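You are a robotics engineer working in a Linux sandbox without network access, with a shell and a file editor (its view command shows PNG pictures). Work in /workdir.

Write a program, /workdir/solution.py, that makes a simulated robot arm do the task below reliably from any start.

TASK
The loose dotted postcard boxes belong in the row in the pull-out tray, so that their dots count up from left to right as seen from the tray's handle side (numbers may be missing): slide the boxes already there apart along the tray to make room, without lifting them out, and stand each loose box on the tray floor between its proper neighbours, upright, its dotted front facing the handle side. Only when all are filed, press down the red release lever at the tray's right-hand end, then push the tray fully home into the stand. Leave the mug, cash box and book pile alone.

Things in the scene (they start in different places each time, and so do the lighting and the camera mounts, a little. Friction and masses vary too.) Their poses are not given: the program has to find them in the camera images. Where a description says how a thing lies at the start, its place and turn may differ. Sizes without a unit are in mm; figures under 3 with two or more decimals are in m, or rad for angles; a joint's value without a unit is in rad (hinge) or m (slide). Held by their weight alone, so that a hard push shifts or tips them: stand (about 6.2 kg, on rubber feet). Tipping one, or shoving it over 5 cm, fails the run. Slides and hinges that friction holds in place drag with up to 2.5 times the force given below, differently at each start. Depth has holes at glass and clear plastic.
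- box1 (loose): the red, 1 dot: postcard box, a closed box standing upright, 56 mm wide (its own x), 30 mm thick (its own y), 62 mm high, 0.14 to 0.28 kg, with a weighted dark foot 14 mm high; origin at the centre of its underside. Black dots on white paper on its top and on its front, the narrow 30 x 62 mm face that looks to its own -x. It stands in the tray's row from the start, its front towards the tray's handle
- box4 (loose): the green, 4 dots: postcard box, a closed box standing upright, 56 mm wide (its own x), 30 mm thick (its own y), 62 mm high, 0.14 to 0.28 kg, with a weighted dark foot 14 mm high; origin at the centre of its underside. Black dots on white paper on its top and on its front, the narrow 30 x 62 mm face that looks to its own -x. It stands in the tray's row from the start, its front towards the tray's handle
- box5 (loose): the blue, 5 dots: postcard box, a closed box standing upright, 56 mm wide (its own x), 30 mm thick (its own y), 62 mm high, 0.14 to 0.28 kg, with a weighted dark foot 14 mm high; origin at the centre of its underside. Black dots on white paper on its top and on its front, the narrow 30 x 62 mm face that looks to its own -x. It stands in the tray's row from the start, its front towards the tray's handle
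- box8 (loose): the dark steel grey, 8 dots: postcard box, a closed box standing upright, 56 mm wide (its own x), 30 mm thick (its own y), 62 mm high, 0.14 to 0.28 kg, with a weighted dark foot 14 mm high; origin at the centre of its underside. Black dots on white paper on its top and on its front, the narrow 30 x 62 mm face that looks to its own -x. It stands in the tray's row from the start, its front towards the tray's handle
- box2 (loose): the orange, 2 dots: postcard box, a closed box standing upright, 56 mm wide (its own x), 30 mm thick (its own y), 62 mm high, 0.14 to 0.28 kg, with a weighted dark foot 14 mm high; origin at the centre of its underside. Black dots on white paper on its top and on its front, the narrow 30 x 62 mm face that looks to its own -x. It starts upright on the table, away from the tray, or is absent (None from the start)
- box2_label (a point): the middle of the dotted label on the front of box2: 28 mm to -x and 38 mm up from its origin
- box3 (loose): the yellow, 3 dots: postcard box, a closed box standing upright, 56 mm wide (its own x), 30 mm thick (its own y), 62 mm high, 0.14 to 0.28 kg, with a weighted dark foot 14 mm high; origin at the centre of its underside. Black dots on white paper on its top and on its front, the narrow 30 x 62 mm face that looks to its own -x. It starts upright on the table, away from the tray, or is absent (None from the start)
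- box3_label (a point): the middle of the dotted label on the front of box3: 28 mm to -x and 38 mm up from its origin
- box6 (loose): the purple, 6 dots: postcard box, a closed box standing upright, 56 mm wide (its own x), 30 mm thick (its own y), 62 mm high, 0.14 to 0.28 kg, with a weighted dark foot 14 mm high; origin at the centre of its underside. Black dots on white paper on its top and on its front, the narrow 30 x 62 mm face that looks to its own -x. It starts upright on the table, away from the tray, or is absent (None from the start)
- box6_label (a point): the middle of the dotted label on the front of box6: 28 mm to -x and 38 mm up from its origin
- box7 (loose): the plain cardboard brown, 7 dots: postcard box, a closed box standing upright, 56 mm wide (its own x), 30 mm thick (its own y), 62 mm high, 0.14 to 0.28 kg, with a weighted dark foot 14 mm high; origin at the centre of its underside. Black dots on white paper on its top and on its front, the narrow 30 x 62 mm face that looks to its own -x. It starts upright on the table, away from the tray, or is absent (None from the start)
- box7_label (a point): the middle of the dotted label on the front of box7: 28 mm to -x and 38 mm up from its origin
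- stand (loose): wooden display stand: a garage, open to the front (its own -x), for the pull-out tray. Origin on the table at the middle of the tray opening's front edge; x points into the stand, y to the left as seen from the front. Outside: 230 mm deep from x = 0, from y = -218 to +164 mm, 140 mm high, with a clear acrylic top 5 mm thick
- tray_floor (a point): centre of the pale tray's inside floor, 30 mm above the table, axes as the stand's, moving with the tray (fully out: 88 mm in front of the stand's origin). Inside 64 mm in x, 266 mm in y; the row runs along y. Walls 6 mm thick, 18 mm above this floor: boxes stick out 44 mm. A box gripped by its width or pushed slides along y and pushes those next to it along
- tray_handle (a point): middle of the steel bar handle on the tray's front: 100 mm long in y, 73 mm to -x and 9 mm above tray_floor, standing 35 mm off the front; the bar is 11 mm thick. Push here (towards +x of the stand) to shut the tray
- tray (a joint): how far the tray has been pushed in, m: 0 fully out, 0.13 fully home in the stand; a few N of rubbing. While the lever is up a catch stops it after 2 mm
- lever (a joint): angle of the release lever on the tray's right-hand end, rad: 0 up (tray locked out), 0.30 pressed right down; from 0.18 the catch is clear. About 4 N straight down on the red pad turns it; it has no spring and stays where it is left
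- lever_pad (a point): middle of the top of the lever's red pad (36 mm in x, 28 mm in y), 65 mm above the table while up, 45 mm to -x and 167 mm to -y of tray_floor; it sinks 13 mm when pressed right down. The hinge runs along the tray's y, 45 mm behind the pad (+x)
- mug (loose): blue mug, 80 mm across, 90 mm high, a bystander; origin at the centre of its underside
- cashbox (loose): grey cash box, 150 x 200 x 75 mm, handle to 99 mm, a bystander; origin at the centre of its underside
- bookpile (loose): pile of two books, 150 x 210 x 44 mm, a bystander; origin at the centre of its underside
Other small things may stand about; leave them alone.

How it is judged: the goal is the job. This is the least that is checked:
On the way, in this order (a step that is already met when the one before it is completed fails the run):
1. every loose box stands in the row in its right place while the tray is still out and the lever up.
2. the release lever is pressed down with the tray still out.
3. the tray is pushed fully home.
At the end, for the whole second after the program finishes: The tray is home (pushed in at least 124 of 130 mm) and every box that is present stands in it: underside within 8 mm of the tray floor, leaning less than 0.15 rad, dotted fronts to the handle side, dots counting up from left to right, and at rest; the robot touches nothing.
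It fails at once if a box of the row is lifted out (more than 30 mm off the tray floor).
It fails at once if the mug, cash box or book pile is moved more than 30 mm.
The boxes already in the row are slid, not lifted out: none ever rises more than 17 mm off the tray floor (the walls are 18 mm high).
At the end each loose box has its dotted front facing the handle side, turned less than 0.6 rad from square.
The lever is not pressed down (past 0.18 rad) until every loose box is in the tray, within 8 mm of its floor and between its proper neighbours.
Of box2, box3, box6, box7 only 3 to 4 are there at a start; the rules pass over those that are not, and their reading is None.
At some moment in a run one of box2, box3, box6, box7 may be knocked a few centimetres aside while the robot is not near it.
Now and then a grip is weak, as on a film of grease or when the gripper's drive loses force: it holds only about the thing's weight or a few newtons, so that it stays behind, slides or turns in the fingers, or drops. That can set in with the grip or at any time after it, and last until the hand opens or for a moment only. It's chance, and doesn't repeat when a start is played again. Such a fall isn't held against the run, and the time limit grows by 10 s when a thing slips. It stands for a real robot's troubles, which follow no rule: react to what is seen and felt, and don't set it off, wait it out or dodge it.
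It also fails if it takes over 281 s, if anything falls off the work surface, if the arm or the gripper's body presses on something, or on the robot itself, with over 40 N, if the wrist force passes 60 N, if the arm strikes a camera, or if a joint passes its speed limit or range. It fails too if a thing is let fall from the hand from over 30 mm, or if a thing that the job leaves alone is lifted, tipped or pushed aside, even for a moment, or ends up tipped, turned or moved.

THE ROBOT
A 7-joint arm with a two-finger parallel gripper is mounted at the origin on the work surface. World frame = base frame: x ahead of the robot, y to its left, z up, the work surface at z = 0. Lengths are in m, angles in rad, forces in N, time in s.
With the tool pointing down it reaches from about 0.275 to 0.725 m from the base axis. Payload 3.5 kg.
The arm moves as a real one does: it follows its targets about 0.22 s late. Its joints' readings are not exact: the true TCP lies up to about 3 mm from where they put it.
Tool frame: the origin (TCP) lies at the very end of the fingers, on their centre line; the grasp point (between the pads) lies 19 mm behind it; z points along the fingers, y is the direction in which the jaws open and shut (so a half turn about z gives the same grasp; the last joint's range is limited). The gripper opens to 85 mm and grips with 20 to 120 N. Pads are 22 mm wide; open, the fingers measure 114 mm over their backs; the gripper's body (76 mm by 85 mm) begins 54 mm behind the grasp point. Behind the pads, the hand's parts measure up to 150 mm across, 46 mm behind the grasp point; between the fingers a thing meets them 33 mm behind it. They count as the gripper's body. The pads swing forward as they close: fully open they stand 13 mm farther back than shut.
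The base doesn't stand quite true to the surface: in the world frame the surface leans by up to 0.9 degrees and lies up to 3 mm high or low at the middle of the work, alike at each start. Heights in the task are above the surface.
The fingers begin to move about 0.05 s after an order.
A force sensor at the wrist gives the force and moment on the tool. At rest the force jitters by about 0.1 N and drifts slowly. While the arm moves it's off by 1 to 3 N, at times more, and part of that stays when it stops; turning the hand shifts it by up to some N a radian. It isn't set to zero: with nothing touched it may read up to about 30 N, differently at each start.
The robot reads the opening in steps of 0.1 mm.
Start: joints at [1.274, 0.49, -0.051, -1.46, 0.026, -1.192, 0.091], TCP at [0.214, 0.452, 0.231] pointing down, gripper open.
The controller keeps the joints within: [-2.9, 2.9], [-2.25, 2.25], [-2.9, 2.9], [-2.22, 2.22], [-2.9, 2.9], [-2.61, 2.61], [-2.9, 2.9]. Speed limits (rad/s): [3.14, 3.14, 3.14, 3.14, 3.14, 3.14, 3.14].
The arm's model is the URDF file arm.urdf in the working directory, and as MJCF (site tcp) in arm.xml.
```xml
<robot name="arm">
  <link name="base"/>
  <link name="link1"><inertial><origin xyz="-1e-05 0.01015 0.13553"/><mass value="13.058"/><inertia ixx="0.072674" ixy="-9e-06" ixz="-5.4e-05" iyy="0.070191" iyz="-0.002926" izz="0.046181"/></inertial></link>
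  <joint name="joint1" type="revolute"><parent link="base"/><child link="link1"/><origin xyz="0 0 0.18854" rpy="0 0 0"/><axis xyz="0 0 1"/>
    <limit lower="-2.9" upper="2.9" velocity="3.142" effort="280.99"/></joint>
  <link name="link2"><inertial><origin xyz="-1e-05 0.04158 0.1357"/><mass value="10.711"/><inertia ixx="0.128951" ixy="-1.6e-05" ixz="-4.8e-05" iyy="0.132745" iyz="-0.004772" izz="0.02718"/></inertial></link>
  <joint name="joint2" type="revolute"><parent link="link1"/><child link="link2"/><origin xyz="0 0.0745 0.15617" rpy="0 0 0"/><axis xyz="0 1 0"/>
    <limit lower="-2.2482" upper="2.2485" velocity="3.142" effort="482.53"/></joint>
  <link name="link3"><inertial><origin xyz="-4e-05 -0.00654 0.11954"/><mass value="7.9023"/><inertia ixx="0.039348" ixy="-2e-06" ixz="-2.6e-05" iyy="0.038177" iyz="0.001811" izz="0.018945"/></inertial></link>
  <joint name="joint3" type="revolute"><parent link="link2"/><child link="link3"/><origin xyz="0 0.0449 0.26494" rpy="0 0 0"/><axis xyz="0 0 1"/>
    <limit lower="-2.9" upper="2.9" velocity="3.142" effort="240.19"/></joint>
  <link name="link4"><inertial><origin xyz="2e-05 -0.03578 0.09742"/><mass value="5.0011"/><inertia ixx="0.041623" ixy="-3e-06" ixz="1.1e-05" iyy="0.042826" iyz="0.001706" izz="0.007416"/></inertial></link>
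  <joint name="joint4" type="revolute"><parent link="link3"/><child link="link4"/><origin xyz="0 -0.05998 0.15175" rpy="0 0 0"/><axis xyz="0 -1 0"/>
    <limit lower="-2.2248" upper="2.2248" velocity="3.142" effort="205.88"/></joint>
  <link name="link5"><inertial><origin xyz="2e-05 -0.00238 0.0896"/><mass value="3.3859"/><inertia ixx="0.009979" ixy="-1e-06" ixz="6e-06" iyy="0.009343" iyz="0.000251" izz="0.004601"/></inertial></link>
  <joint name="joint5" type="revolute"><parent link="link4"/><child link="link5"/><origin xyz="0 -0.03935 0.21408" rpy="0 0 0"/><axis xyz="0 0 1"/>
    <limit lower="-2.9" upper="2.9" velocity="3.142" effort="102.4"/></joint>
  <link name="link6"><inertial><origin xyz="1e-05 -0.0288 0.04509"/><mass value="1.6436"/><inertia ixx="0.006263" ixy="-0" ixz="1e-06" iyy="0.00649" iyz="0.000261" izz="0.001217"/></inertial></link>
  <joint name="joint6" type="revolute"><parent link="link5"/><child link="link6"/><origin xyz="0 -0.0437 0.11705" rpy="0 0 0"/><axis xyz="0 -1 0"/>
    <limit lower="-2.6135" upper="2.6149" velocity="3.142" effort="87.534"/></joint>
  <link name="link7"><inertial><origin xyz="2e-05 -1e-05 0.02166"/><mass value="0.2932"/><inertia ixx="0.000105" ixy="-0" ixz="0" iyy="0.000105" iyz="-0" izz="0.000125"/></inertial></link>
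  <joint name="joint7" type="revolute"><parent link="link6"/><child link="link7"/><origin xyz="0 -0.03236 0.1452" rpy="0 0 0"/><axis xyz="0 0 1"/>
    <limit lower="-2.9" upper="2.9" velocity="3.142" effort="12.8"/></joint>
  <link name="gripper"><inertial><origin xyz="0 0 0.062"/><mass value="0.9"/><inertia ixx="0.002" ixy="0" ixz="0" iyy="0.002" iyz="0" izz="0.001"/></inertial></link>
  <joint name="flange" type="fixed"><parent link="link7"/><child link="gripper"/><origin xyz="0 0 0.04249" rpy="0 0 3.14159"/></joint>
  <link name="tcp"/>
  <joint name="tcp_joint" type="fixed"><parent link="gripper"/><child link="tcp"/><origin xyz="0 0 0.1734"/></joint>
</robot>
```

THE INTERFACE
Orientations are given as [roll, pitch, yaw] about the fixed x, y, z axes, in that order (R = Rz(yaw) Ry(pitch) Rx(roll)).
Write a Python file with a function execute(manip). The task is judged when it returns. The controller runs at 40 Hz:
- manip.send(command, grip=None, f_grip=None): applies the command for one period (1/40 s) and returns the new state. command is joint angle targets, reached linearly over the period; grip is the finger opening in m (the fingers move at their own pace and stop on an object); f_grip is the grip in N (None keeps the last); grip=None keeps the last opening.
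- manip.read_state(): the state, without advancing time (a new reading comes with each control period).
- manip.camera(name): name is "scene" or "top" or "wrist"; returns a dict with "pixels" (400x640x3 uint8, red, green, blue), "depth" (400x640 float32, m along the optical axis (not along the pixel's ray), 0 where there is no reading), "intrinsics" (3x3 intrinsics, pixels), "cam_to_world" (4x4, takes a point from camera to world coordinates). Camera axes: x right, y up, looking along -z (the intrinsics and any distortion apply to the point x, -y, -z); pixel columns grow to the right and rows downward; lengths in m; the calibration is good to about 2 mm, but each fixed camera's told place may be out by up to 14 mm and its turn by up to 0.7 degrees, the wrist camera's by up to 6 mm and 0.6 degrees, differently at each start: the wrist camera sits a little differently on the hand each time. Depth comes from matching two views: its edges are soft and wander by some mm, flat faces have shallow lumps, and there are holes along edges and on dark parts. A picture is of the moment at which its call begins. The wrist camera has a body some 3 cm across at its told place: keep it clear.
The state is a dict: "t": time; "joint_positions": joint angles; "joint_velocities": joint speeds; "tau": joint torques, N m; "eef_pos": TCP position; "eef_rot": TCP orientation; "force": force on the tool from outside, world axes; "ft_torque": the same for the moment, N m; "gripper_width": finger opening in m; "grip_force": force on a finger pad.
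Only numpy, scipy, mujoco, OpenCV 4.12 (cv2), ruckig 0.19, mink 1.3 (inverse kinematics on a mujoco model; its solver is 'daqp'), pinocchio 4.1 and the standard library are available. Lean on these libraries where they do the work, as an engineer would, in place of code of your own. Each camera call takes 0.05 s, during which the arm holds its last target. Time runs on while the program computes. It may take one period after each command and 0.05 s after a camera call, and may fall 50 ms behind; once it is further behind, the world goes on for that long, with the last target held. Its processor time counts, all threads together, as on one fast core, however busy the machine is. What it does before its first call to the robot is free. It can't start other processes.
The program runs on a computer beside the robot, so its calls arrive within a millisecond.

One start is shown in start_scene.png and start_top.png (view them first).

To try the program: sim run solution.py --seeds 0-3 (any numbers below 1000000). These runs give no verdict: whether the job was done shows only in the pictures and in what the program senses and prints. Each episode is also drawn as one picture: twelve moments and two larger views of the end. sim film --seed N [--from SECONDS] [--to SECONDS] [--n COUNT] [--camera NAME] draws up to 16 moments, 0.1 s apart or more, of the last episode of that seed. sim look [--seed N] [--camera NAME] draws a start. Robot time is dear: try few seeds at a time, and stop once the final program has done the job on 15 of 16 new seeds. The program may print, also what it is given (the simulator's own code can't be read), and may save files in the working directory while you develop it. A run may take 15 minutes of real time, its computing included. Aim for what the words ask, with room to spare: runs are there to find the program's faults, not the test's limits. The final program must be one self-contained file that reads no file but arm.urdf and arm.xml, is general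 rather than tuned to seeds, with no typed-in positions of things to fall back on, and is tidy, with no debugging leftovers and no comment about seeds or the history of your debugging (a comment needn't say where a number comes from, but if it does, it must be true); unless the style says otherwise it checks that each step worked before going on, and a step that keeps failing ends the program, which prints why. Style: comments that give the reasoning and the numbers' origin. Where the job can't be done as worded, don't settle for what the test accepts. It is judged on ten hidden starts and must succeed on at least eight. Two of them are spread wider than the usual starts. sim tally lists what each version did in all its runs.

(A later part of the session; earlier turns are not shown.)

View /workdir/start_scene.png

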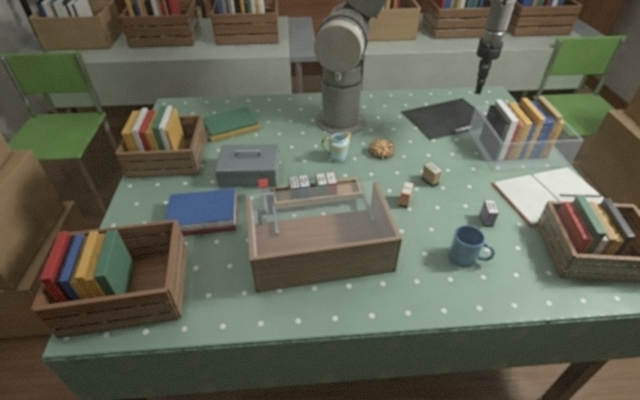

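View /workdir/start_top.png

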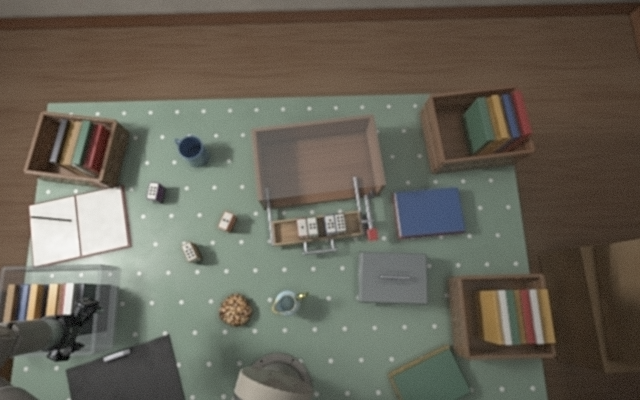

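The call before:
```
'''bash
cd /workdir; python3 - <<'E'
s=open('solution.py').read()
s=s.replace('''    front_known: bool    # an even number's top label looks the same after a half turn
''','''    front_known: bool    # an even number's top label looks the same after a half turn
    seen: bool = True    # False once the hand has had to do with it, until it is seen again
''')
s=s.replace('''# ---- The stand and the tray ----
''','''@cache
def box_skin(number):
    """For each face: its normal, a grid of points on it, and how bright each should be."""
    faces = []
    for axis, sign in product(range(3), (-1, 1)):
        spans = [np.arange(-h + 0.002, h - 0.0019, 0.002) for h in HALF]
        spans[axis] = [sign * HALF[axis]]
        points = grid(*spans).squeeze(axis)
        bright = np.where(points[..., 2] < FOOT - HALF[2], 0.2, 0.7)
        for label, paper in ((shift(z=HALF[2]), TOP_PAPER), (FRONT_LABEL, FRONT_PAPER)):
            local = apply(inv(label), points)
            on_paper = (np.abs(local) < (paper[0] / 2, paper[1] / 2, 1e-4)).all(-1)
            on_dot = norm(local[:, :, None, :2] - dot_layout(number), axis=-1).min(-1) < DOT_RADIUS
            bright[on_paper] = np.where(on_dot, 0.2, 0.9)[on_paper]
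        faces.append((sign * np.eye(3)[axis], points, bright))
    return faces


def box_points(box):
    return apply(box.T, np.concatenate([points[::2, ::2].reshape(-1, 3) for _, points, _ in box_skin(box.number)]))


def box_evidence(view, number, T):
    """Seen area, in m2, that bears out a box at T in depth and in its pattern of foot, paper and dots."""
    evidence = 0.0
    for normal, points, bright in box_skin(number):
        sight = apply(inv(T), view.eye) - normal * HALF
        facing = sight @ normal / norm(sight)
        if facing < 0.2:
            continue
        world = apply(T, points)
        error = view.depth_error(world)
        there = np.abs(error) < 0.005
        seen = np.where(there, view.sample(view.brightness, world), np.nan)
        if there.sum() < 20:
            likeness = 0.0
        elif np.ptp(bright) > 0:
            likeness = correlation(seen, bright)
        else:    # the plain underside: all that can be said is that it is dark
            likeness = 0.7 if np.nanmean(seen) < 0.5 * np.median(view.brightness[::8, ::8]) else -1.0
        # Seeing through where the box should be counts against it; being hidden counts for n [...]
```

```text
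/dev/vda        252G  1.9G   80G   3% /
seed 0: stopped at 171.22 s: the program stopped with an error, or used up its computing time (171.22 s, 7.04 s of it while the program computed)
  peaks (forces smoothed over 0.04 s; joint_speed as a share of its limit): {'wrist_N': 29.18, 'joint_speed': 0.54}
  printed:
    Traceback (most recent call last):
      File "/workdir/dev/rec.py", line 29, in execute
        pickle.dump(dict(log=tap.log,shots=tap.shots,C=job.correction,tray=job.tray,table=job.table,mount=job.mount),open(name,'wb'))
        ~~~~~~~~~~~^^^^^^^^^^^^^^^^^^^^^^^^^^^^^^^^^^^^^^^^^^^^^^^^^^^^^^^^^^^^^^^^^^^^^^^^^^^^^^^^^^^^^^^^^^^^^^^^^^^^^^^^^^^^^^^^^^
    OSError: [Errno 27] File too large
    [ 12.8 s] loose boxes: [2, 3, 6, 7]
          load t=19.8 True [ -0.2   0.1 -33.2] tilt [ 0.   0.1 -0.2] F [  9.4  19.4 -27.9] g 43 w 55.3
          load t=20.1 True [ -0.2   0.1 -33.2] tilt [-0.2  0.  -0.1] F [ 10.2  23.4 -23. ] g 44 w 55.3
          load t=20.4 True [ -0.2   0.1 -33.2] tilt [-0.2  0.1 -0.2] F [ 10.5  23.7 -20.5] g 44 w 55.3
          load t=20.7 True [ -0.2   0.1 -33.2] tilt [-0.1  0.1 -0.2] F [ 10.8  23.4 -21.7] g 44 w 55.3
          load t=21.0 True [ -0.1   0.1 -33.2] tilt [-0.   0.  -0.1] F [ 10.1  23.  -22.1] g 44 w 55.3
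          load t=21.3 True [ -0.1   0.1 -33.2] tilt [-0.2  0.1 -0.1] F [ 10.2  25.5 -22.6] g 44 w 55.3
          load t=21.6 True [ -0.1   0.1 -33.2] tilt [-0.1 -0.  -0.1] F [ 10.3  24.6 -23.2] g 44 w 55.3
          load t=21.9 True [ -0.1   0.1 -33.2] tilt [ 0.1  0.1 -0.1] F [ 10.4  24.2 -22.5] g 44 w 55.3
          load t=22.2 True [ -0.1   0.1 -33.2] tilt [-0.   0.1 -0.2] F [  9.9  24.  -23.7] g 44 w 55.3
          load t=22.6 True [ -0.1   0.1 -33.2] tilt [-0.1 -0.  -0.1] F [ 10.1  23.3 -24.2] g 44 w 55.3
          load t=22.9 True [ -0.1   0.1 -33.2] tilt [-0.1  0.1 -0.1] F [ 10.5  23.4 -24.3] g 44 w 55.3
          load t=23.1 True [ -0.1   0.1 -33.2] tilt [-0.1  0.1 -0.2] F [ 10.3  23.2 -24.4] g 44 w 55.3
          load t=23.4 True [ -0.1   0.1 -33.2] tilt [-0.1  0.1 -0.2] F [ 10.2  23.3 -24.5] g 44 w 55.3
    [ 24.9 s] box 4 slid -85 mm
          tray [ 583.  -182.9   33.4] |1 [ -0.  106.8] -0 |4 [-0.8 -6.2] -0 |5 [ -0.5 -35.4] 0 |8 [ -0.4 -65.6] -0
          load t=35.9 True [  0.    0.1 -33. ] tilt [-0.   0.2  0. ] F [  9.1  18.9 -32.5] g 44 w 55.3
          load t=40.4 True [  0.1   0.2 -33. ] tilt [0.  0.2 0.1] F [  9.4  18.8 -32.9] g 44 w 55.3
          load t=45.8 True [  0.1   0.2 -33. ] tilt [-0.   0.1  0.2] F [  8.2  19.9 -26.6] g 45 w 55.3
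    [ 47.3 s] box 2 set in the row
          tray [ 583.1 -182.5   33.4] |1 [  0.5 106.2] -0 |2 [-0.  68.6] -0 |4 [-0.7 -6.3] -0 |5 [ -0.6 -35.5] -0 |8 [ -0.6 -65.8] -0
          load t=56.4 True [  0.5   0.3 -33. ] tilt [-0.  -0.   0.1] F [ 10.   18.1 -33.4] g 45 w 55.3
          load t=60.2 True [  0.5  -0.  -33. ] tilt [ 0.2 -0.1 -0. ] F [  9.7  18.1 -33.3] g 45 w 55.3
          load t=65.2 True [  0.4  -0.  -33.1] tilt [-0.  -0.1  0.1] F [  7.5  19.3 -24.2] g 46 w 55.3
    [ 66.8 s] box 3 set in the row
          tray [ 583.1 -182.5   33.4] |1 [  0.1 106.5] -0 |2 [-3.9 68.5] -0 |3 [ 0.  31.2] -0 |4 [-0.7 -6.5] -0 |5 [ -0.5 -35.9] -0 |8 [ -0.5 -66.1] -0
          load t=74.7 True [  0.1   0.1 -33.2] tilt [-0.2  0.  -0.1] F [  9.4  20.6 -24.8] g 44 w 55.3
          load t=75.1 True [  0.1   0.1 -33.2] tilt [-0.1 -0.  -0. ] F [ 10.1  24.2 -20.4] g 45 w 55.3
          load t=75.4 True [  0.2   0.1 -33.2] tilt [-0.1  0.  -0. ] F [ 10.5  24.  -20.6] g 45 w 55.3
          load t=75.8 True [  0.1   0.1 -33.2] tilt [-0.1  0.  -0.1] F [ 10.5  23.6 -21.5] g 44 w 55.3
          load t=76.1 True [  0.1   0.1 -33.2] tilt [-0.2  0.  -0. ] F [ 10.2  23.3 -21.9] g 44 w 55.3
          load t=76.4 True [  0.2   0.1 -33.2] tilt [-0.1  0.  -0.1] F [ 10.2  23.3 -22.6] g 44 w 55.3
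          load t=76.8 True [  0.1   0.1 -33.2] tilt [-0.2  0.1 -0.1] F [  9.8  22.6 -22.7] g 44 w 55.3
          load t=77.1 True [  0.2   0.1 -33.2] tilt [ 0.1  0.1 -0.1] F [  9.7  22.4 -23.2] g 44 w 55.3
          load t=77.5 True [  0.1   0.1 -33.2] tilt [-0.2 -0.  -0. ] F [ 10.3  22.5 -23.7] g 44 w 55.3
    [ 79.2 s] box 8 slid -50 mm
          tray [ 582.9 -182.4   33.4] |1 [  0.5 106.3] -0 |2 [-3.5 68.3] -1 |3 [ 0.2 31.3] -0 |4 [-0.6 -6.4] -0 |5 [ -0.5 -35.8] -0 |8 [  -0.9 -113.8] -0
          load t=87.2 True [ -0.1   0.1 -33.1] tilt [-0.   0.  -0.2] F [ 10.2  19.7 -26.5] g 44 w 55.3
          load t=87.6 True [ -0.1   0.1 -33.2] tilt [ 0.2  0.1 -0.2] F [  8.6  11.5 -16.4] g 45 w 55.3
          load t=87.9 True [ -0.1   0.1 -33.2] tilt [ 0.1  0.1 -0.1] F [  8.4  12.2 -18.2] g 45 w 55.3
          load t=88.3 True [ -0.1   0.1 -33.2] tilt [ 0.1  0.1 -0.1] F [  9.1  10.8 -21.3] g 44 w 55.3
          load t=88.6 True [ -0.1   0.1 -33.2] tilt [ 0.1  0.  -0.1] F [  9.2  12.  -22. ] g 44 w 55.3
          load t=89.0 True [ -0.1   0.1 -33.1] tilt [ 0.3  0.  -0.1] F [  9.5  12.4 -22.4] g 44 w 55.3
          load t=89.4 True [ -0.1   0.1 -33.2] tilt [ 0.   0.1 -0.1] F [  9.2  12.4 -22.8] g 44 w 55.3
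          load t=89.7 True [ -0.1   0.1 -33.2] tilt [ 0.2  0.1 -0.1] F [  9.4  11.9 -23.2] g 44 w 55.3
    [ 91.3 s] box 5 slid +32 mm
          tray [ 582.9 -182.7   33.4] |1 [  0.2 112.6] -0 |2 [-3.8 83.1] -0 |3 [-0.1 52.9] -0 |4 [-0.9 23. ] -0 |5 [-0.5 -7. ] -0 |8 [  -0.7 -113.4] -0
          load t=99.0 True [  0.    0.1 -33.1] tilt [-0.   0.  -0.1] F [  9.8  19.4 -27.9] g 44 w 55.3
          load t=99.4 True [  0.    0.1 -33.1] tilt [ 0.1  0.1 -0.2] F [ 10.5  13.4 -26. ] g 44 w 55.3
          load t=99.7 True [ -0.    0.1 -33.1] tilt [ 0.1  0.  -0.1] F [  9.5  13.2 -24.8] g 44 w 55.3
          load t=100.0 True [  0.    0.1 -33.1] tilt [ 0.1 -0.  -0.1] F [  9.5  12.9 -24.6] g 44 w 55.3
          load t=100.4 True [  0.    0.1 -33.1] tilt [ 0.1 -0.  -0.1] F [  9.6  13.  -24.7] g 44 w 55.3
    [102.1 s] box 5 slid +3 mm
          tray [ 582.8 -182.7   33.4] |1 [  0.7 113.7] -1 |2 [-3.4 84.1] -1 |3 [ 0.2 54.2] -0 |4 [-1.  23.9] -0 |5 [-0.5 -6.1] -0 |8 [  -0.7 -113.3] -0
          load t=113.0 True [ -0.1   0.1 -32.9] tilt [0.1 0.1 0.1] F [  9.6  19.1 -33.8] g 43 w 55.2
          load t=117.5 True [  0.    0.1 -32.9] tilt [-0.   0.1  0. ] F [  9.5  18.9 -33.7] g 43 w 55.2
          load t=122.8 True [ -0.    0.1 -32.9] tilt [-0.3  0.2  0. ] F [  7.   20.7 -24.3] g 44 w 55.2
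    [124.3 s] box 6 set in the row
          tray [ 582.9 -182.7   33.4] |1 [  0.5 113.7] -1 |2 [-3.5 83.6] -1 |3 [-0.1 53.8] -0 |4 [-1.2 24. ] -1 |5 [-0.6 -6.2] -0 |6 [ -0.6 -41.7] 0 |8 [  -1.  -113.7] -0
          load t=132.7 True [ -0.    0.2 -32.9] tilt [-0.2  0.2 -0.1] F [  9.6  18.9 -33.1] g 43 w 55.2
          load t=136.4 True [  0.    0.2 -32.9] tilt [-0.   0.2 -0. ] F [  9.4  19.  -32.9] g 43 w 55.2
          load t=141.0 True [ -0.    0.2 -32.9] tilt [-0.   0.3 -0. ] F [  7.8  21.4 -24.2] g 44 w 55.2
    [142.6 s] box 7 set in the row
          tray [ 582.9 -182.8   33.4] |1 [ -0.1 113.7] -0 |2 [-3.8 83.9] -0 |3 [-0.2 53.9] -0 |4 [-1.2 24. ] -0 |5 [-0.7 -6.1] -0 |6 [ -0.4 -41.5] 0 |7 [  0.2 -77. ] 0 |8 [  -0.5 -113.3] 0
    [144.7 s] all filed: [1, 2, 3, 4, 5, 6, 7, 8]
    [155.9 s] lever down by 14.0 mm
    [171.2 s] tray home: 129.6 mm in
    data/run_20486624.pkl
seed 0 drawn, picture: /workdir/pics/film_10_0.png
1 run

real	2m50.069s
user	0m0.022s
sys	0m0.005s
```

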